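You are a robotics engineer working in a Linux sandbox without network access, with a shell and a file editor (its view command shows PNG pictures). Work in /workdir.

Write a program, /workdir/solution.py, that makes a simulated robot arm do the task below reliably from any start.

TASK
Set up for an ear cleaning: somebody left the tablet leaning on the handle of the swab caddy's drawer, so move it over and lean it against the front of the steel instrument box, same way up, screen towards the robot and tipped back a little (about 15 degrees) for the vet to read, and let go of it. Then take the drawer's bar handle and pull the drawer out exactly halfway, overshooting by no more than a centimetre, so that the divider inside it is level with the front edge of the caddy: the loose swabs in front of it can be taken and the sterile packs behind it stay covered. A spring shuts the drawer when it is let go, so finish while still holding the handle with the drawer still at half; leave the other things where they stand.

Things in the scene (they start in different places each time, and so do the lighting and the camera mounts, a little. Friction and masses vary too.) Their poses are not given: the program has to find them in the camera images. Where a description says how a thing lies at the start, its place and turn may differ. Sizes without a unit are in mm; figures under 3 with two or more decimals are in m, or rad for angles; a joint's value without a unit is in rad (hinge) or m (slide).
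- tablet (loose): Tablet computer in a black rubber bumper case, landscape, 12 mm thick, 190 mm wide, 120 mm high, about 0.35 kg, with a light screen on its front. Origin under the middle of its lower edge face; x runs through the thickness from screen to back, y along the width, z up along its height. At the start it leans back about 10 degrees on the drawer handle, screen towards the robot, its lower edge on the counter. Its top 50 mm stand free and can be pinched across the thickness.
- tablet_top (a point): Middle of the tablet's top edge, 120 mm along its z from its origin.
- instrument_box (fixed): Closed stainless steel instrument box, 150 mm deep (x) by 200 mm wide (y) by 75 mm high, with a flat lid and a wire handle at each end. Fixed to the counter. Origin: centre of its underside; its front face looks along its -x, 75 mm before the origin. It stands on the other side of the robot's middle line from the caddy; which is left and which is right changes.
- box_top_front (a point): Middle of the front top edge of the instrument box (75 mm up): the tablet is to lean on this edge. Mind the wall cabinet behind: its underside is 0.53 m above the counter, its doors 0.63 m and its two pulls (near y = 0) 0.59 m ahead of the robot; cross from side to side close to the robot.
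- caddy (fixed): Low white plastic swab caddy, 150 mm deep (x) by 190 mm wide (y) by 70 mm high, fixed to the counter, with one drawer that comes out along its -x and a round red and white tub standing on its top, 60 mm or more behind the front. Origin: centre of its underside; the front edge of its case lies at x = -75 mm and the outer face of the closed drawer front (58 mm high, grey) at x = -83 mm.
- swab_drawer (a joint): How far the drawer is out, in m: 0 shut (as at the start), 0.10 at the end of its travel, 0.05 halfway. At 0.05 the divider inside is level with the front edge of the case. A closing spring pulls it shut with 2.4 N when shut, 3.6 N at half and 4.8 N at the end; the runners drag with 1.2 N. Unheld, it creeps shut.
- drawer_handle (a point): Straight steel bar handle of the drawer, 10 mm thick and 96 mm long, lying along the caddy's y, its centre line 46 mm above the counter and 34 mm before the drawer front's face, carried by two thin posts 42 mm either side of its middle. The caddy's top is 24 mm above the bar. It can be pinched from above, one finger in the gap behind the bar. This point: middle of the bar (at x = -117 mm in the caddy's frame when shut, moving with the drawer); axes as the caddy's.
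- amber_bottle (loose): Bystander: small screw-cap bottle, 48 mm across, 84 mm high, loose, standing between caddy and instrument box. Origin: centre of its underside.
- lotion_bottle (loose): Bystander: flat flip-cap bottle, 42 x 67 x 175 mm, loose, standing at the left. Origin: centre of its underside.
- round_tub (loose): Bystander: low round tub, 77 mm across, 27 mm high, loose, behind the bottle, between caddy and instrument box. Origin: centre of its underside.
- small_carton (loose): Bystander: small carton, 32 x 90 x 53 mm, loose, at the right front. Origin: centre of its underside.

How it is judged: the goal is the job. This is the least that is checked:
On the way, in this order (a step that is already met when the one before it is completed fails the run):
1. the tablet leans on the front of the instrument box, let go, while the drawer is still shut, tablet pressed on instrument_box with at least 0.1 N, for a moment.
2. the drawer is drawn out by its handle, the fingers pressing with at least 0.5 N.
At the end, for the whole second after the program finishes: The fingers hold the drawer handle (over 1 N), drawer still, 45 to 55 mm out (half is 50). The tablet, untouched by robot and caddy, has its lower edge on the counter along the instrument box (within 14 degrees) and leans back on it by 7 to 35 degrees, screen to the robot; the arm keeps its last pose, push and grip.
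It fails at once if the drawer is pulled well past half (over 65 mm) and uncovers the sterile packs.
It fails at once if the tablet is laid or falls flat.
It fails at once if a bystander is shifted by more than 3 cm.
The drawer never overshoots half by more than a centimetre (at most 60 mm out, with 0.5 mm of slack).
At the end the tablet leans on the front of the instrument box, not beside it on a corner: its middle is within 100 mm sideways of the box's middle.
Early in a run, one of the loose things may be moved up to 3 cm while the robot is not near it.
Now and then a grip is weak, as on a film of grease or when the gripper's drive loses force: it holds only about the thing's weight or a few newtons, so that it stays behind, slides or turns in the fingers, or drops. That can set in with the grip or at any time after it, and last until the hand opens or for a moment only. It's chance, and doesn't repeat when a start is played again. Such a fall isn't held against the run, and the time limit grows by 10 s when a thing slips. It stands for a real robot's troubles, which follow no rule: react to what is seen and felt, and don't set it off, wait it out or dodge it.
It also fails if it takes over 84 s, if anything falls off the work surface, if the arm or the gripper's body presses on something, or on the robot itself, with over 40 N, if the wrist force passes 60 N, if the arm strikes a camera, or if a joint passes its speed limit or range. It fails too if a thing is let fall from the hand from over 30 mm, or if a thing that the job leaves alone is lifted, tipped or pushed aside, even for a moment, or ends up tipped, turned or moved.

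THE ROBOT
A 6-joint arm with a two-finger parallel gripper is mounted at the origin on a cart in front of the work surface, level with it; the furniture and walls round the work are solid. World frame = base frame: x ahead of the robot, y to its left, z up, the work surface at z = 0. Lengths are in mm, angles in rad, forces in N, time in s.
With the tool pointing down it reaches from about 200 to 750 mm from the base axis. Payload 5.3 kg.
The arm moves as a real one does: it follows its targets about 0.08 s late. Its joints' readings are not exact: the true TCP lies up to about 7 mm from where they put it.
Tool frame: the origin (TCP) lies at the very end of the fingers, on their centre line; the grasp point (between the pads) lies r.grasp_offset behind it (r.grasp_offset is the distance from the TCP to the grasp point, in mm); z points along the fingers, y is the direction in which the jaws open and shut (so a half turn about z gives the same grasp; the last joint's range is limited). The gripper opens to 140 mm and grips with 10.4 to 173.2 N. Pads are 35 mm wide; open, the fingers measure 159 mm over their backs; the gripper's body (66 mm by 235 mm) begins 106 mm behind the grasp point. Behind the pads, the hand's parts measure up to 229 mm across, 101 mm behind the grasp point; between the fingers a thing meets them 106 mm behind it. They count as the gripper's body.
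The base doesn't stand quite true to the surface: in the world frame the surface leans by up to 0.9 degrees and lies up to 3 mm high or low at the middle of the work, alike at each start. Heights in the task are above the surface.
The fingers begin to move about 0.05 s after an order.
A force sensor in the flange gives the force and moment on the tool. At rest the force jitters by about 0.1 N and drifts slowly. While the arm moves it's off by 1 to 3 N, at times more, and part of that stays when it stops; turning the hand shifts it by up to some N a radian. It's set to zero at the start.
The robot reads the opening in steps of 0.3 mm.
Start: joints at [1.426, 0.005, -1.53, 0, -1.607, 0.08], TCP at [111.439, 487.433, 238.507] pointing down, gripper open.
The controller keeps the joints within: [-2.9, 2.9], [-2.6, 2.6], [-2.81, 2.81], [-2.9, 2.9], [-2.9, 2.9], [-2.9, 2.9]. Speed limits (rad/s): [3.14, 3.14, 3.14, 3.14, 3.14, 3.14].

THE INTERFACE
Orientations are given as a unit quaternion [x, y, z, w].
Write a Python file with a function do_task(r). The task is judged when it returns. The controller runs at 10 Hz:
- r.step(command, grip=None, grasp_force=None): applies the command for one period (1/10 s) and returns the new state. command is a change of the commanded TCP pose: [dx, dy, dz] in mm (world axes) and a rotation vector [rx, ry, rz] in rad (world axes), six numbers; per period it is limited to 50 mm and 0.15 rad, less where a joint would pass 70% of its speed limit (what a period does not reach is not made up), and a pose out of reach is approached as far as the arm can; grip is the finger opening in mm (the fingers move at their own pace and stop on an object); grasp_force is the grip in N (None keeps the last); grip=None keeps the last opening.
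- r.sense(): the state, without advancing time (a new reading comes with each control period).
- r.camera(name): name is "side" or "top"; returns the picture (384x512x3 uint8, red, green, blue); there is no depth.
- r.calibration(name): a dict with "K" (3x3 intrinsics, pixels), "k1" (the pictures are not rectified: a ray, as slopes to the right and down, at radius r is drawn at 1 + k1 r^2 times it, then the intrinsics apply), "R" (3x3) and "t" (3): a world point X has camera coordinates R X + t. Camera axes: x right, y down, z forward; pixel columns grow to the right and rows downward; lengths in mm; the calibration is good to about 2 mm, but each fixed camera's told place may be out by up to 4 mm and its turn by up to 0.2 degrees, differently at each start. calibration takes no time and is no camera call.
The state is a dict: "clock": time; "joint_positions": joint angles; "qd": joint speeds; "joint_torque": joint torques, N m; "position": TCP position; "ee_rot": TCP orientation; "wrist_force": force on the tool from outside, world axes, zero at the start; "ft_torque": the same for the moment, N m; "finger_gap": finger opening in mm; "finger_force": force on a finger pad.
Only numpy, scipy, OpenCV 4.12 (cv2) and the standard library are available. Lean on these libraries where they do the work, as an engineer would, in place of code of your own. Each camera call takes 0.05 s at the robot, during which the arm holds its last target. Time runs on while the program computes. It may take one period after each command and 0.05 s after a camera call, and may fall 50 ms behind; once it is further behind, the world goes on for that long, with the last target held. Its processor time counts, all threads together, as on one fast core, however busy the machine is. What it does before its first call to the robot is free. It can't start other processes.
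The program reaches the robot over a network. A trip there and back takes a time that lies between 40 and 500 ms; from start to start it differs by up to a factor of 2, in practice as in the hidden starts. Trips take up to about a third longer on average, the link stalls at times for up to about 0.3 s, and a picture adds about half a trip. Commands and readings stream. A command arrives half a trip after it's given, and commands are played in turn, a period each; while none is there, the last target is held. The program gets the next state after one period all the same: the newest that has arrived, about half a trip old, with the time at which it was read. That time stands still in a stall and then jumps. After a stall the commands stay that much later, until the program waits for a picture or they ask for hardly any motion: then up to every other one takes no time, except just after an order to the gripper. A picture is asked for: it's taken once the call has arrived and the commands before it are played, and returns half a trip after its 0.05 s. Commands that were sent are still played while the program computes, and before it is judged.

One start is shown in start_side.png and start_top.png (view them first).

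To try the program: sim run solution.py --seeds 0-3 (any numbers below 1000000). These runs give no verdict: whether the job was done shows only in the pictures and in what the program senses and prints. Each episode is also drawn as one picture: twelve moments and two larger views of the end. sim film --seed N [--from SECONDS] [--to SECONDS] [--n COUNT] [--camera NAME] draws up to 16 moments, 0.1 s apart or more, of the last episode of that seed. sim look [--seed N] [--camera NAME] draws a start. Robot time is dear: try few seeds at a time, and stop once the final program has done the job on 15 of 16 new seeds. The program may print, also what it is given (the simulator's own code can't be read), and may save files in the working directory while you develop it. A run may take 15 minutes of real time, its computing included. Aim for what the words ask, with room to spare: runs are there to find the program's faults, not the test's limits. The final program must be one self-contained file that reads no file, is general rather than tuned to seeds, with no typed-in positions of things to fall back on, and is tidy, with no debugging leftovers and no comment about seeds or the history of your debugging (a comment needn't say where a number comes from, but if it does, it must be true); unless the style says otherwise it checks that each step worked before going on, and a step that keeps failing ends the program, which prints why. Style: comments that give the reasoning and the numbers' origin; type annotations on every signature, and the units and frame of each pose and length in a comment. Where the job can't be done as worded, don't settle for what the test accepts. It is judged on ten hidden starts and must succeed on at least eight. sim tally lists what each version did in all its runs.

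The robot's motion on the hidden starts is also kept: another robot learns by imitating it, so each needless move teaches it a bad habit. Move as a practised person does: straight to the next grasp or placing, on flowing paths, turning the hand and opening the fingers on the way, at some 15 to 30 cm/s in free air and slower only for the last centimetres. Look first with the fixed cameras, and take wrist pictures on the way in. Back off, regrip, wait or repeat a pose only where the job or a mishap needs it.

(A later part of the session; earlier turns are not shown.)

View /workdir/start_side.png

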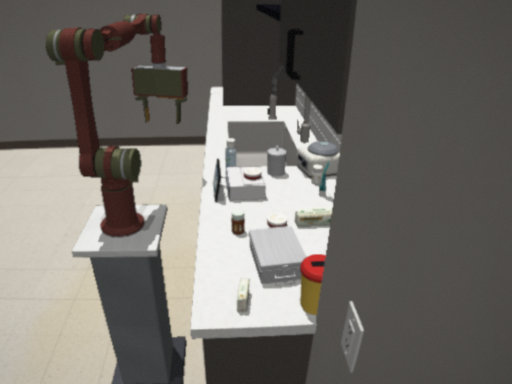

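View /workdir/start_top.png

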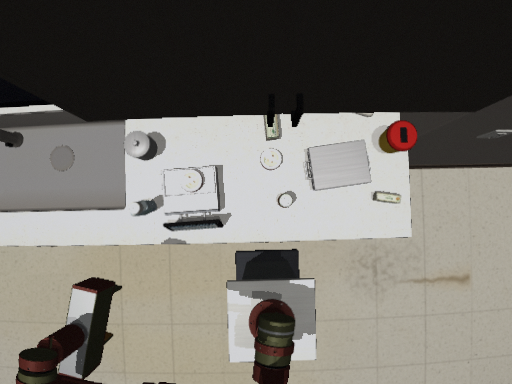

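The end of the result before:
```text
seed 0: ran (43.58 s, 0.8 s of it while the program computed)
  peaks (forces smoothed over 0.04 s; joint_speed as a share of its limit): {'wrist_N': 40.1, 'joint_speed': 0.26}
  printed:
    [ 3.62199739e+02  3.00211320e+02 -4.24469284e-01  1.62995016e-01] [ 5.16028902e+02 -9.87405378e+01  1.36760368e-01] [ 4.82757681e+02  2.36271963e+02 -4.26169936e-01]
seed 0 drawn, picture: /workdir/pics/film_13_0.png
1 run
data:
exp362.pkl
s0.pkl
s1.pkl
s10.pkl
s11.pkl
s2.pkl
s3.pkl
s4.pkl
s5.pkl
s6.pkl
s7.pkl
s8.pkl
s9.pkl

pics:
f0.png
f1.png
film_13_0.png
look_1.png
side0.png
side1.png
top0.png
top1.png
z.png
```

View /workdir/pics/film_13_0.png

```bash
cd /workdir; cat > l1.py <<'E'
import pickle,numpy as np,cv2
np.set_printoptions(precision=1,suppress=True,linewidth=200)
log,pics,cal,t,b,c=pickle.load(open('data/exp362.pkl','rb'))
for i,(tag,q,g,s) in enumerate(log):
    if tag in('close','lift','touch','open','hclose','push','pull') or i%4==0: print(i,tag,'%.2f'%s['clock'],q[:3],s['position']-q[:3],s['wrist_force'],(s['ft_torque']*100).round(),'%.1f %.1f'%(s['finger_gap'],s['finger_force']))
ks=['hover','down','lift','cross','pre','touch','open','hhover','hdown','end']
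A=[np.hstack([cv2.resize(pics[k]['top'][100:300,120:400,::-1],None,fx=2.2,fy=2.2,interpolation=2),cv2.resize(pics[k]['side'][90:290,170:330,::-1],None,fx=2.2,fy=2.2,interpolation=2)]) for k in ks]
cv2.imwrite('pics/e.png',np.vstack([np.hstack(A[i:i+2]) for i in range(0,10,2)]))
E
python3 l1.py
```

View /workdir/pics/e.png

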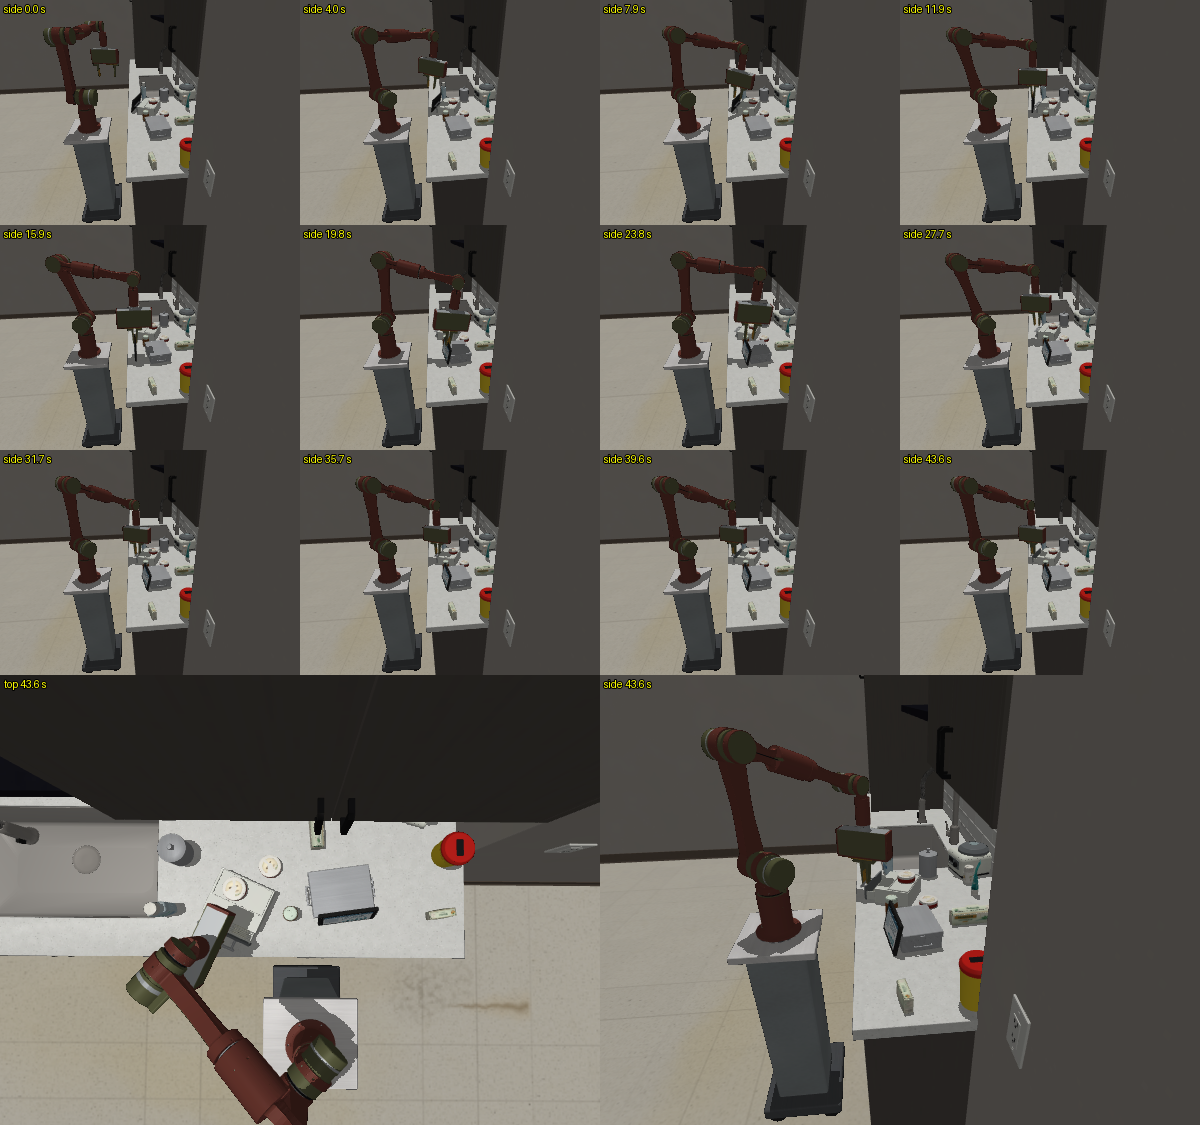

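```text
0  0.00 [111.3 487.2 238. ] [0. 0. 0.] [0. 0. 0.] [-0. -0.  0.] 140.4 0.0
4 hover 1.96 [115.4 484.3 236.9] [-3.9  3.5  1.9] [-0.1  0.2 -0.3] [ 1. -1. -0.] 140.4 0.0
8 hover 2.36 [143.9 463.8 228.7] [-22.3  17.3   7.8] [-0.8  0.7 -0.8] [ 2.  2. -0.] 57.9 0.0
12 hover 2.76 [191.9 429.3 214.9] [-36.8  27.   11.3] [ 0.3  1.4 -0.9] [-0. -2. -1.] 50.0 0.0
16 hover 3.16 [249.4 388.  198.3] [-43.2  31.5  13.2] [-0.5  0.1 -0.8] [ -3. -11.  -1.] 50.0 0.0
20 hover 3.56 [307.  346.6 181.7] [-42.2  31.1  16.4] [ 0.7 -1.3 -0.2] [-11. -21.   1.] 50.0 0.0
24 hover 3.96 [354.9 312.2 168. ] [-36.6  22.6  11.5] [ 0.2  0.  -0.8] [-17. -28.  -0.] 50.0 0.0
28 hover 4.36 [383.5 291.7 159.7] [-21.   12.2   6.8] [ 0.9 -0.6 -1.2] [-19. -40.   1.] 50.0 0.0
32 hover 4.75 [387.5 288.8 158.6] [-0.9  1.3  0.7] [ 1.5 -1.  -0.1] [-22. -47.   0.] 50.0 0.0
36 down 5.92 [385.8 289.6 147.8] [ 2.4 -0.1 11.1] [ 0.9 -0.1 -0.4] [-20. -40.  -2.] 50.0 0.0
40 down 6.32 [380.6 291.9 115.6] [ 5.6 -3.  27.4] [ 0.7 -0.5  0.9] [-17. -40.  -0.] 50.0 0.0
44 down 6.72 [376.7 293.7  91. ] [ 2.7 -1.2 17.1] [ 1.5 -0.3  0. ] [-17. -40.  -2.] 50.0 0.0
48 down 7.12 [376.4 293.8  89.6] [0.  0.3 0.5] [ 0.7 -0.1 -0.1] [-16. -39.  -1.] 50.0 0.0
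49 close 8.01 [376.4 293.8  89.6] [0.1 0.3 0.4] [ 1.1 -0.   0.2] [-17. -41.  -2.] 50.0 0.0
50 close 8.11 [376.4 293.8  89.6] [0.1 0.3 0.4] [ 1.3 -0.  -0. ] [-17. -39.  -1.] 50.0 0.0
51 close 8.21 [376.4 293.8  89.6] [0.1 0.3 0.4] [1.1 0.  0.1] [-16. -39.  -1.] 46.5 0.0
52 close 8.31 [376.4 293.8  89.6] [0.1 0.3 0.4] [ 1.1 -0.   0.2] [-17. -39.  -2.] 22.1 0.0
53 close 8.41 [376.4 293.8  89.6] [-0.3  0.7  0.4] [-3.3 -0.7  3.4] [-22. 111.  16.] 12.0 29.8
54 close 8.51 [376.4 293.8  89.6] [-0.3  0.7  0.4] [-2.3 -0.9  3. ] [-23.  97.  14.] 12.0 29.8
55 close 8.60 [376.4 293.8  89.6] [-0.3  0.7  0.4] [-2.4 -1.   3.2] [-24.  98.  16.] 12.0 29.8
56 close 8.71 [376.4 293.8  89.6] [-0.3  0.7  0.4] [-2.3 -1.1  3.1] [-23.  97.  14.] 12.0 29.8
57 close 8.81 [376.4 293.8  89.6] [-0.3  0.6  0.4] [-2.4 -1.1  3.2] [-23.  98.  15.] 12.0 29.8
58 close 8.91 [376.4 293.8  89.6] [-0.3  0.6  0.4] [-2.4 -1.1  3.2] [-23.  98.  15.] 12.0 29.8
59 close 9.01 [376.4 293.8  89.6] [-0.3  0.6  0.4] [-2.4 -1.   3.1] [-24.  98.  14.] 12.0 29.8
60 close 9.11 [376.4 293.8  89.6] [-0.3  0.7  0.4] [-2.5 -1.1  3.2] [-24.  98.  15.] 12.0 29.8
61 close 9.21 [376.4 293.8  89.6] [-0.3  0.6  0.4] [-2.5 -1.1  3.1] [-24.  98.  15.] 12.0 29.8
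62 close 9.30 [376.4 293.8  89.6] [-0.3  0.6  0.4] [-2.3 -1.1  3.2] [-24.  98.  16.] 12.0 29.8
63 close 9.40 [376.4 293.8  89.6] [-0.3  0.7  0.4] [-2.2 -1.1  3.1] [-23.  98.  16.] 12.0 29.8
64 lift 9.45 [375.  294.4  91.7] [ 1.1 -0.  -1.7] [-2.4 -1.   3.1] [-24.  98.  15.] 12.0 29.8
65 lift 9.60 [371.6 295.9  96.7] [ 4.5 -1.5 -6.6] [-2.4 -1.1  3.2] [-22.  98.  16.] 12.0 29.8
66 lift 9.71 [367.6 297.8 102.6] [  8.6  -3.3 -12.5] [-1.7 -2.   3.3] [-38.  90.  17.] 12.0 29.8
67 lift 9.81 [364.2 299.3 107.6] [ 11.4  -4.2 -17.4] [-1.  -9.1 11.9] [-213.  117.   45.] 12.0 29.5
68 lift 9.90 [362.8 300.  109.6] [ 11.   -3.  -17.9] [ 2.5  0.7 -5. ] [-10. -88.  -5.] 11.7 29.9
69 lift 10.01 [362.8 300.  109.6] [  4.8  -2.5 -12.1] [ 0.1  0.  -5.3] [-26. -55.  -0.] 11.7 29.9
70 lift 10.10 [362.8 300.  109.6] [ 0.6 -1.8 -7. ] [ 1.1  0.4 -2.8] [-17. -51.  -2.] 11.7 29.9
71 lift 10.20 [362.8 300.  109.6] [-1.5 -1.3 -3.6] [ 0.3 -0.2 -4.3] [-26. -49.   1.] 11.7 29.9
72 carry 11.08 [361.8 297.9 109.7] [1.1 2.3 0.4] [ 1.2 -0.3 -4.3] [-25. -62.  -2.] 11.7 29.9
76 carry 11.48 [346.6 265.1 110.4] [11.5 29.3  3. ] [ 1.5  0.7 -5.5] [-13. -65.  -2.] 11.7 29.9
80 carry 11.88 [335.  240.2 111. ] [ 5.2 16.4  3. ] [-1.4 -0.8 -4.4] [ -6. -11.   1.] 11.7 29.9
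84 carry 12.28 [335.  218.3 111. ] [-1.1 21.7  1.8] [-2.6  2.2 -4.3] [23. 13.  0.] 11.7 29.9
88 carry 12.68 [335. 163. 111.] [ 1.8 45.2  0.5] [-2.5  0.5 -4.3] [ 7. 10.  0.] 11.7 29.9
92 carry 13.08 [335.   90.2 111. ] [ 1.7 55.4  0.6] [-1.   1.2 -3.5] [7. 9. 0.] 11.7 29.9
96 carry 13.47 [335.   15.3 111. ] [ 1.8 56.7  0.7] [-2.8  1.  -3.6] [ 3. 11. -0.] 11.7 29.9
100 carry 13.88 [335.  -45.8 111. ] [ 1.8 43.3  0.7] [-2.5  0.3 -4.5] [ 4.  6. -1.] 11.7 29.9
104 carry 14.28 [335.  -77.5 111. ] [-3.4 21.  -0.8] [-2.3 -0.4 -4.8] [-5. 13.  1.] 11.7 29.9
108 carry 14.68 [335. -79. 111.] [-1.5  0.4  0.3] [-1.9  0.4 -4.7] [-0.  1. -1.] 11.7 29.9
112 carry 15.84 [378.3 -95.4 107.3] [-37.7  15.6   3.9] [-4.9  1.7 -4.2] [19. 41. -1.] 11.7 29.9
116 carry 16.24 [ 421.5 -111.7  103.6] [-23.1  11.    2.8] [-1.6 -0.2 -4.5] [  8. -40.   1.] 11.7 29.9
120 carry 17.44 [ 426.5 -111.1  101.1] [-4.9 -1.   2.8] [-3.1 -0.4 -4.5] [  9. -53.   1.] 11.7 29.9
124 carry 17.84 [ 431.5 -110.4   98.6] [-3.5 -0.   2. ] [-2.8  1.  -4.7] [ 18. -63.  -1.] 11.7 29.9
128 carry 18.23 [ 431.5 -110.4   98.6] [-0.5 -0.2  0.8] [-3.3 -0.1 -4.1] [ 13. -50.  -0.] 11.7 29.9
130 touch 18.44 [ 431.5 -110.4   97.9] [-0.2 -0.3  1.3] [-3.5 -0.  -3.8] [ 14. -38.   2.] 11.7 29.9
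131 touch 18.53 [ 431.5 -110.4   97.2] [-0.2 -0.3  2. ] [-3.7 -0.1 -3.4] [ 14. -30.   5.] 11.7 29.9
132 touch 18.64 [ 431.5 -110.4   96.5] [-0.1 -0.3  2.7] [-4.7 -0.1 -2.9] [ 15. -11.   7.] 11.7 29.9
133 touch 18.73 [ 431.5 -110.4   95.8] [-0.  -0.3  3.2] [-6.5  0.1 -1.4] [11. 57. 10.] 11.7 29.9
134 touch 18.84 [ 431.5 -110.4   95.1] [ 0.1 -0.3  3.7] [-9.3  0.   0.5] [ 10. 144.   5.] 11.7 29.9
135 touch 18.94 [ 431.5 -110.4   95.1] [ 0.2 -0.4  3.5] [-10.5  -0.5   2.5] [  4. 201.   5.] 12.0 29.9
136 touch 19.04 [ 431.5 -110.4   95.1] [ 0.3 -0.4  3.3] [-12.1  -0.6   3.7] [  1. 251.   5.] 12.0 30.0
137 touch 19.14 [ 431.5 -110.4   95.1] [ 0.4 -0.4  3.1] [-13.2  -0.6   4.7] [ -3. 288.   3.] 12.0 30.0
138 touch 19.24 [ 431.5 -110.4   95.1] [ 0.4 -0.4  3.1] [-13.2  -0.3   5.2] [ -3. 290.   4.] 12.0 30.0
139 touch 19.33 [ 431.5 -110.4   95.1] [ 0.4 -0.4  3.1] [-13.4  -0.4   4.8] [ -4. 290.   5.] 12.0 30.0
140 touch 19.44 [ 431.5 -110.4   95.1] [ 0.4 -0.4  3.1] [-13.2  -0.4   5. ] [ -3. 290.   6.] 12.0 30.0
141 touch 19.53 [ 431.5 -110.4   95.1] [ 0.4 -0.4  3.1] [-13.2  -0.4   4.9] [ -2. 290.   3.] 12.0 30.0
142 touch 19.63 [ 431.5 -110.4   95.1] [ 0.4 -0.4  3.1] [-13.   -0.3   5. ] [ -4. 290.   6.] 12.0 30.0
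143 touch 19.73 [ 431.5 -110.4   95.1] [ 0.4 -0.4  3.1] [-13.1  -0.4   5.2] [ -4. 290.   5.] 12.0 30.0
144 touch 19.84 [ 431.5 -110.4   95.1] [ 0.4 -0.4  3.1] [-13.   -0.3   5. ] [ -3. 290.   6.] 12.0 30.0
145 touch 19.94 [ 431.5 -110.4   95.1] [ 0.4 -0.4  3.1] [-13.2  -0.3   5. ] [ -3. 291.   6.] 12.0 30.0
146 open 20.82 [ 431.5 -110.4   95.1] [ 0.4 -0.4  3.1] [-13.2  -0.6   5.1] [ -3. 289.   6.] 12.0 30.0
147 open 20.93 [ 431.5 -110.4   95.1] [ 0.4 -0.4  3.1] [-13.2  -0.3   5. ] [ -3. 289.   5.] 12.0 30.0
148 open 21.02 [ 431.5 -110.4   95.1] [ 1.7 -0.5  3. ] [-3.4  1.   0.5] [ 13. -30.  -2.] 15.3 0.0
149 open 21.12 [ 431.5 -110.4   95.1] [ 3.2 -0.7  2.7] [-3.8  0.2 -0.7] [  7. -23.   0.] 36.4 0.0
150 open 21.23 [ 431.5 -110.4   95.1] [ 3.3 -0.7  2.7] [-3.4 -0.1 -0.3] [  7. -25.   1.] 44.2 0.0
151 open 21.32 [ 431.5 -110.4   95.1] [ 3.2 -0.7  2.7] [-2.6  0.2  0.3] [  6. -37.   0.] 44.9 0.0
152 open 21.43 [ 431.5 -110.4   95.1] [ 2.2 -0.5  1.9] [-2.8  0.6  0. ] [  8. -27.  -1.] 44.9 0.0
153 open 21.52 [ 431.5 -110.4   95.1] [ 1.5 -0.5  1.4] [-3.3  0.8 -0.4] [  8. -28.  -2.] 44.9 0.0
154 open 21.62 [ 431.5 -110.4   95.1] [1.1 0.1 0.8] [-2.9  0.4 -0.5] [  9. -29.  -1.] 44.9 0.0
155 open 21.73 [ 431.5 -110.4   95.1] [0.7 0.3 0.4] [-3.   0.3 -0.3] [  7. -29.  -1.] 44.9 0.0
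156 open 21.82 [ 431.5 -110.4   95.1] [0.6 0.3 0.2] [-2.7  0.5 -0.4] [  8. -30.  -1.] 44.9 0.0
157 open 21.92 [ 431.5 -110.4   95.1] [0.5 0.3 0.1] [-3.   0.5 -0. ] [  8. -31.  -1.] 44.9 0.0
158 open 22.02 [ 431.5 -110.4   95.1] [0.5 0.4 0.1] [-2.9  0.5 -0.3] [  9. -30.  -1.] 44.9 0.0
159 open 22.12 [ 431.5 -110.4   95.1] [0.5 0.4 0.1] [-3.   0.5 -0.2] [  7. -30.  -1.] 44.9 0.0
160 open 22.23 [ 431.5 -110.4   95.1] [0.5 0.4 0.1] [-3.   0.6 -0.4] [  8. -29.  -1.] 44.9 0.0
164 away 23.40 [ 440.4 -109.2  142.1] [ -8.3  -0.9 -44.9] [-3.4  0.4 -2.8] [  7. -31.  -0.] 44.9 0.0
168 away 23.79 [ 443.5 -108.7  158.6] [-1.1 -0.3 -8.1] [-2.3  0.9  2. ] [  8. -32.  -1.] 44.9 0.0
172 away 25.10 [430.1 -88.9 160.7] [ 14.  -19.2  -0.7] [-3.7 -0.  -1.7] [  4. -28.   1.] 41.6 0.0
176 away 25.50 [392.1 -32.7 166.6] [ 28.7 -43.5  -1.5] [-2.  -0.4 -0.4] [ -2. -21.   1.] 29.9 0.0
180 away 25.90 [370.   0. 170.] [ 13.  -20.1   1.2] [-2.6  0.7 -0.8] [ 6.  7. -0.] 29.9 0.0
184 away 26.30 [370.5  22.8 164.4] [ -0.6 -20.2   7. ] [-2.  -0.6 -1.1] [-8.  8.  1.] 29.9 0.0
188 away 26.70 [371.7  79.4 150.5] [ -0.5 -44.3  14.3] [-2.1  0.2 -0.2] [-6. 10.  1.] 29.9 0.0
192 away 26.92 [373.3 151.6 132.7] [ -1.3 -85.4  24.7] [-1.3  0.2 -0.6] [-5.  7.  1.] 29.9 0.0
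196 away 27.50 [374.8 221.6 115.5] [ -4.5 -73.3  16.8] [-0.   1.   0.8] [ 0.  1. -0.] 29.9 0.0
200 away 27.90 [375.9 271.4 103.3] [ -4.1 -53.1  11.9] [ 1.3 -0.7 -0.5] [ 4. -2.  0.] 29.9 0.0
204 away 28.30 [376.2 284.6 100. ] [ -3.2 -16.1   2.9] [ 0.8  0.7 -0.3] [ 4. -2. -0.] 29.9 0.0
208 hdown 29.61 [376.2 284.6  97.8] [0.1 0.2 2.7] [ 1.7 -0.3 -0.4] [-2. -5. -1.] 29.9 0.0
212 hdown 30.02 [376.2 284.6  83.4] [ 2.9  2.7 15.2] [1.7 0.2 0.7] [ 1. -6. -1.] 29.9 0.0
216 hdown 30.42 [376.2 284.6  62.7] [ 0.4  0.5 17.1] [ 2.  -0.6 -1.4] [-3. -5. -0.] 29.9 0.0
220 hdown 30.82 [376.2 284.6  44.1] [ 0.1  0.2 18.7] [ 1.5 -0.4  0.7] [-0. -4. -1.] 29.9 0.0
224 hdown 31.22 [376.2 284.6  36. ] [0.1 0.2 8.3] [ 1.9 -0.4 -0.2] [-3. -5.  0.] 29.9 0.0
228 hclose 32.40 [376.2 284.6  36. ] [0.1 0.2 0.5] [ 1.1 -0.1  0.2] [-1. -3. -0.] 29.9 0.0
229 hclose 32.50 [376.2 284.6  36. ] [0.1 0.2 0.5] [ 1.1 -0.1  0.4] [-2. -2. -1.] 29.9 0.0
230 hclose 32.60 [376.2 284.6  36. ] [0.1 0.2 0.5] [ 1.1 -0.2  0.4] [-2. -2. -1.] 28.9 0.0
231 hclose 32.70 [376.2 284.6  36. ] [-0.7  0.7  0.3] [-19.6   3.2  15.1] [105. 566.  12.] 15.6 10.4
232 hclose 32.80 [376.2 284.6  36. ] [-1.   0.9  0.3] [-21.8   0.2  19.6] [ 16. 619.  13.] 14.9 10.4
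233 hclose 32.90 [376.2 284.6  36. ] [-1.1  1.   0.2] [-22.5  -0.6  20.9] [ -8. 632.  14.] 14.6 10.4
234 hclose 33.00 [376.2 284.6  36. ] [-1.1  1.   0.2] [-22.5  -1.   21.2] [-16. 633.  14.] 14.6 10.4
235 hclose 33.10 [376.2 284.6  36. ] [-1.1  1.   0.2] [-22.6  -1.   21.5] [-16. 635.  15.] 14.6 10.4
236 hclose 33.20 [376.2 284.6  36. ] [-1.2  1.   0.2] [-22.6  -1.2  21.3] [-17. 634.  14.] 14.6 10.4
237 hclose 33.30 [376.2 284.6  36. ] [-1.2  1.   0.2] [-22.6  -1.1  21.2] [-17. 635.  14.] 14.6 10.4
238 hclose 33.40 [376.2 284.6  36. ] [-1.1  1.   0.2] [-22.5  -0.9  21.2] [-18. 634.  15.] 14.6 10.4
239 hclose 33.50 [376.2 284.6  36. ] [-1.1  1.   0.2] [-22.4  -1.   21.5] [-18. 634.  13.] 14.6 10.4
240 hclose 33.60 [376.2 284.6  36. ] [-1.2  1.   0.2] [-22.3  -1.2  21.2] [-19. 634.  13.] 14.6 10.4
241 hclose 33.70 [376.2 284.6  36. ] [-1.2  1.   0.2] [-22.4  -1.1  21.4] [-15. 634.  14.] 14.6 10.4
242 hclose 33.80 [376.2 284.6  36. ] [-1.1  1.   0.2] [-22.4  -1.   21.3] [-17. 634.  15.] 14.6 10.4
243 push 33.89 [376.7 284.4  36. ] [-1.6  1.2  0.2] [-22.5  -1.1  21.4] [-17. 635.  14.] 14.6 10.4
244 push 34.00 [377.1 284.2  36. ] [-2.1  1.4  0.2] [-22.4  -1.2  21.4] [-18. 634.  14.] 14.6 10.4
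245 push 34.10 [377.6 284.   36. ] [-2.5  1.6  0.2] [-22.5  -1.1  21.1] [-18. 634.  14.] 14.6 10.4
246 push 34.18 [378.  283.8  36. ] [-3.   1.8  0.2] [-22.6  -0.9  21.3] [-18. 635.  14.] 14.6 10.4
247 push 34.30 [378.5 283.6  36. ] [-3.4  2.   0.2] [-22.5  -1.1  21.1] [-16. 634.  13.] 14.6 10.4
248 push 34.40 [379.  283.4  36. ] [-3.9  2.2  0.2] [-22.1  -0.9  21. ] [-12. 630.  11.] 14.6 10.4
249 push 34.49 [379.4 283.2  36. ] [-4.3  2.4  0.2] [-22.2  -0.8  21.6] [ -9. 630.   9.] 14.6 10.4
250 push 34.59 [379.9 283.   36. ] [-4.8  2.7 -0.1] [-18.9   5.9  21.1] [171. 543.   3.] 14.3 10.4
251 push 34.69 [380.3 282.8  36. ] [-5.3  2.9 -0.3] [-17.8   8.9  21.6] [247. 511.  -1.] 14.3 10.4
252 push 34.80 [380.8 282.6  36. ] [-5.8  3.1 -0.5] [-16.8  11.2  20.9] [304. 485.  -5.] 14.3 10.4
253 push 34.90 [381.2 282.4  36. ] [-6.4  3.2 -0.8] [-16.2  12.4  20.2] [341. 466.  -8.] 14.3 10.4
254 push 35.00 [381.7 282.2  36. ] [-6.9  3.4 -1. ] [-15.4  13.5  19.3] [368. 453. -12.] 14.0 10.4
255 push 35.09 [382.1 282.   36. ] [-7.1  3.4 -1.2] [-15.1  13.4  18.2] [369. 454. -13.] 14.6 10.4
256 push 35.20 [382.6 281.7  36. ] [-7.   3.4 -1.2] [-15.8  13.4  18.5] [358. 459. -11.] 15.9 10.4
257 push 35.30 [383.1 281.5  36. ] [-7.   3.4 -1.2] [-16.2  13.   18.8] [356. 461. -10.] 16.9 10.4
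258 push 35.40 [383.5 281.3  36. ] [-7.   3.4 -1.2] [-15.8  12.7  18.5] [353. 464. -12.] 17.9 10.4
259 push 35.48 [384.  281.1  36. ] [-7.1  3.4 -1.2] [-16.   12.6  18.5] [351. 465. -12.] 18.8 10.4
260 push 35.60 [384.4 280.9  36. ] [-7.   3.4 -1.2] [-16.2  12.4  18.7] [349. 468. -12.] 19.8 10.4
261 push 35.68 [384.9 280.7  36. ] [-7.1  3.5 -1.2] [-15.9  12.3  18.6] [347. 469. -12.] 20.8 10.4
262 push 35.80 [385.3 280.5  36. ] [-7.   3.4 -1.2] [-16.3  12.3  18.9] [344. 472. -12.] 21.8 10.4
263 push 35.90 [385.8 280.3  36. ] [-7.   3.4 -1.2] [-16.6  12.1  19.4] [345. 475. -11.] 23.1 10.4
264 push 36.00 [386.2 280.1  36. ] [-7.   3.4 -1.2] [-16.5  12.1  19.9] [341. 476. -12.] 24.0 10.4
265 push 36.10 [386.7 279.9  36. ] [-7.   3.4 -1.2] [-16.3  12.   20. ] [339. 479. -13.] 25.0 10.4
266 push 36.20 [387.1 279.7  36. ] [-7.   3.4 -1.2] [-16.1  11.9  19.9] [339. 480. -13.] 26.0 10.4
267 push 36.30 [387.6 279.5  36. ] [-7.   3.4 -1.2] [-16.1  12.3  19.6] [336. 482. -13.] 27.0 10.4
268 push 36.39 [387.6 279.5  36. ] [-6.6  3.2 -1.2] [-16.4  11.9  19.6] [335. 487. -13.] 27.9 10.5
269 push 36.50 [387.6 279.5  36. ] [-6.5  3.3 -1.2] [-22.2  10.5  25.2] [288. 635. -12.] 27.9 12.8
270 push 36.60 [387.6 279.5  36. ] [-6.5  3.3 -1.2] [-25.5   9.2  28.7] [250. 720. -11.] 27.9 14.1
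271 push 36.70 [387.6 279.5  36. ] [-6.4  3.3 -1.2] [-25.7   9.   28.9] [250. 721. -12.] 27.9 14.1
272 push 36.80 [387.6 279.5  36. ] [-6.5  3.3 -1.2] [-25.7   9.1  28.8] [249. 721. -12.] 27.9 14.1
273 push 36.90 [387.6 279.5  36. ] [-6.5  3.3 -1.2] [-25.7   9.   28.8] [250. 721. -12.] 27.9 14.1
274 push 36.99 [387.6 279.5  36. ] [-6.5  3.3 -1.2] [-25.7   9.2  28.7] [249. 722. -11.] 27.9 14.1
275 push 37.09 [387.6 279.5  36. ] [-6.5  3.3 -1.2] [-25.7   9.2  28.8] [248. 721. -12.] 27.9 14.1
276 pull 37.20 [387.4 279.5  36. ] [-6.3  3.2 -1.3] [-25.7   8.9  28.7] [249. 720. -12.] 27.9 14.1
277 pull 37.29 [386.9 279.8  36. ] [-5.8  3.  -1.2] [-25.7   9.1  28.9] [249. 721. -13.] 27.9 14.1
278 pull 37.38 [386.1 280.1  36. ] [-5.   2.6 -1.2] [-25.6   9.   28.8] [249. 721. -12.] 27.9 14.1
279 pull 37.50 [385.1 280.6  36. ] [-3.9  2.1 -1.3] [-25.5   8.9  28.8] [249. 722. -12.] 27.9 14.1
280 pull 37.58 [383.7 281.2  36. ] [-2.6  1.5 -1.3] [-25.7   9.   28.9] [250. 721. -11.] 27.9 14.1
281 pull 37.70 [382.2 281.9  36. ] [-1.   0.8 -1.2] [-25.8   8.9  28.7] [248. 720. -12.] 27.9 14.1
282 pull 37.80 [380.4 282.7  36. ] [ 0.8 -0.  -1.3] [-25.6   9.1  28.6] [245. 721.   0.] 27.9 14.1
283 pull 37.90 [378.4 283.6  36. ] [ 2.5 -0.7 -1.3] [-20.7   2.8  21.4] [ 99. 591.   6.] 27.6 10.4
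284 pull 38.00 [376.3 284.6  36. ] [ 3.7 -1.2 -1.7] [-19.5   4.3  20.1] [125. 571.   6.] 25.3 10.4
285 pull 38.09 [374.  285.6  36. ] [ 4.5 -1.5 -2.2] [-18.    6.7  20.1] [196. 531.   2.] 22.1 10.4
286 pull 38.20 [371.6 286.7  36. ] [ 4.8 -1.6 -2.4] [-17.8   5.6  21.1] [183. 534.   3.] 17.6 10.4
287 pull 38.29 [369.2 287.8  36. ] [ 5.4 -1.8 -2.4] [-17.8   6.4  20.4] [182. 530.   1.] 13.3 10.4
288 pull 38.40 [366.6 289.   36. ] [ 6.  -2.2 -2.4] [4.1 0.3 8.8] [ 23. -63.   1.] 9.8 10.9
289 pull 38.50 [364.  290.2  36. ] [ 8.1 -3.1 -2.4] [6.8 0.5 6.5] [  28. -127.    4.] 9.8 10.4
290 pull 38.60 [361.4 291.4  36. ] [ 8.6 -3.4 -2.4] [6.2 0.9 5.7] [  35. -129.    8.] 9.8 10.4
291 pull 38.69 [358.8 292.5  36. ] [ 9.  -3.5 -2.4] [6.9 1.3 5.4] [  41. -133.    8.] 9.8 10.4
292 pull 38.80 [356.2 293.7  36. ] [ 8.9 -3.5 -2.4] [7.2 1.1 5.4] [  42. -135.    8.] 9.8 10.4
293 pull 38.90 [353.7 294.9  36. ] [ 8.8 -3.5 -2.4] [7.1 1.  5.5] [  44. -140.    9.] 9.8 10.4
294 pull 39.00 [351.2 296.   36. ] [ 8.7 -3.4 -2.4] [6.7 1.7 5.3] [  47. -140.    8.] 9.8 10.4
295 pull 39.10 [348.8 297.1  36. ] [ 8.5 -3.3 -2.5] [6.5 2.6 5.2] [  51. -141.    7.] 9.8 10.4
296 pull 39.20 [346.6 298.1  36. ] [ 8.2 -3.2 -2.5] [6.5 2.  3.9] [  50. -145.    8.] 9.8 10.4
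297 pull 39.30 [344.4 299.1  36. ] [ 7.8 -3.  -2.5] [6.9 1.3 4.1] [  48. -147.    9.] 9.8 10.4
298 pull 39.39 [342.5 300.   36. ] [ 7.6 -2.9 -2.5] [7.3 2.  4.2] [  52. -149.    9.] 9.8 10.4
299 pull 39.50 [340.7 300.8  36. ] [ 6.9 -2.6 -2.5] [6.8 1.7 3.6] [  53. -150.    8.] 9.8 10.4
300 pull 39.58 [339.1 301.5  36. ] [ 6.7 -2.5 -2.5] [7.3 1.9 3.6] [  55. -154.    8.] 9.8 10.4
301 pull 39.70 [337.8 302.1  36. ] [ 5.7 -2.1 -2.6] [7.7 1.8 3.7] [  55. -155.    9.] 9.8 10.4
302 pull 39.81 [336.7 302.6  36. ] [ 4.9 -1.7 -2.6] [7.1 1.5 3.3] [  56. -156.    8.] 9.8 10.4
303 pull 39.89 [335.9 302.9  36. ] [ 4.4 -1.4 -2.6] [7.5 1.9 3.3] [  56. -156.    8.] 9.8 10.4
304 pull 40.00 [335.4 303.2  36. ] [ 3.4 -1.  -2.6] [7.8 2.1 2.7] [  54. -158.   10.] 9.8 10.4
305 pull 40.09 [335.2 303.2  36. ] [ 2.6 -0.6 -2.6] [7.2 1.7 2.3] [  55. -155.    8.] 9.8 10.4
306 pull 40.20 [335.2 303.2  36. ] [ 1.7 -0.2 -2.6] [7.5 1.9 2.7] [  55. -157.    8.] 9.8 10.4
307 pull 40.30 [335.2 303.2  36. ] [ 1.2  0.  -2.6] [7.2 1.8 2.7] [  54. -155.    9.] 9.8 10.4
308 pull 40.40 [335.2 303.2  36. ] [ 1.   0.1 -2.6] [7.6 1.7 2.7] [  54. -155.    9.] 9.8 10.4
309 pull 40.50 [335.2 303.2  36. ] [ 0.9  0.1 -2.6] [7.4 1.8 2.8] [  55. -156.    9.] 9.8 10.4
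310 pull 40.60 [335.2 303.2  36. ] [ 0.9  0.1 -2.6] [7.4 2.  2.9] [  54. -156.   10.] 9.8 10.4
311 pull 40.70 [335.2 303.2  36. ] [ 0.9  0.1 -2.6] [7.5 1.7 2.7] [  55. -155.    9.] 9.8 10.4
312 pull 40.80 [335.2 303.2  36. ] [ 0.9  0.1 -2.6] [7.5 1.7 2.8] [  54. -157.   10.] 9.8 10.4
313 pull 40.90 [335.2 303.2  36. ] [ 0.9  0.1 -2.6] [7.6 1.7 2.8] [  55. -155.    9.] 9.8 10.4
314 pull 40.99 [335.2 303.2  36. ] [ 0.9  0.1 -2.6] [7.4 1.8 2.7] [  55. -157.    9.] 9.8 10.4
315 pull 41.09 [335.2 303.2  36. ] [ 0.9  0.1 -2.6] [7.3 1.5 2.9] [  54. -156.    9.] 9.8 10.4
316 pull 41.20 [335.2 303.2  36. ] [ 0.9  0.1 -2.6] [7.5 1.9 2.7] [  55. -157.   11.] 9.8 10.4
317 pull 41.30 [335.2 303.2  36. ] [ 0.9  0.1 -2.6] [7.5 1.9 2.7] [  54. -156.    8.] 9.8 10.4
318 pull 41.40 [335.2 303.2  36. ] [ 0.9  0.1 -2.6] [7.5 1.6 2.9] [  55. -155.    8.] 9.8 10.4
```

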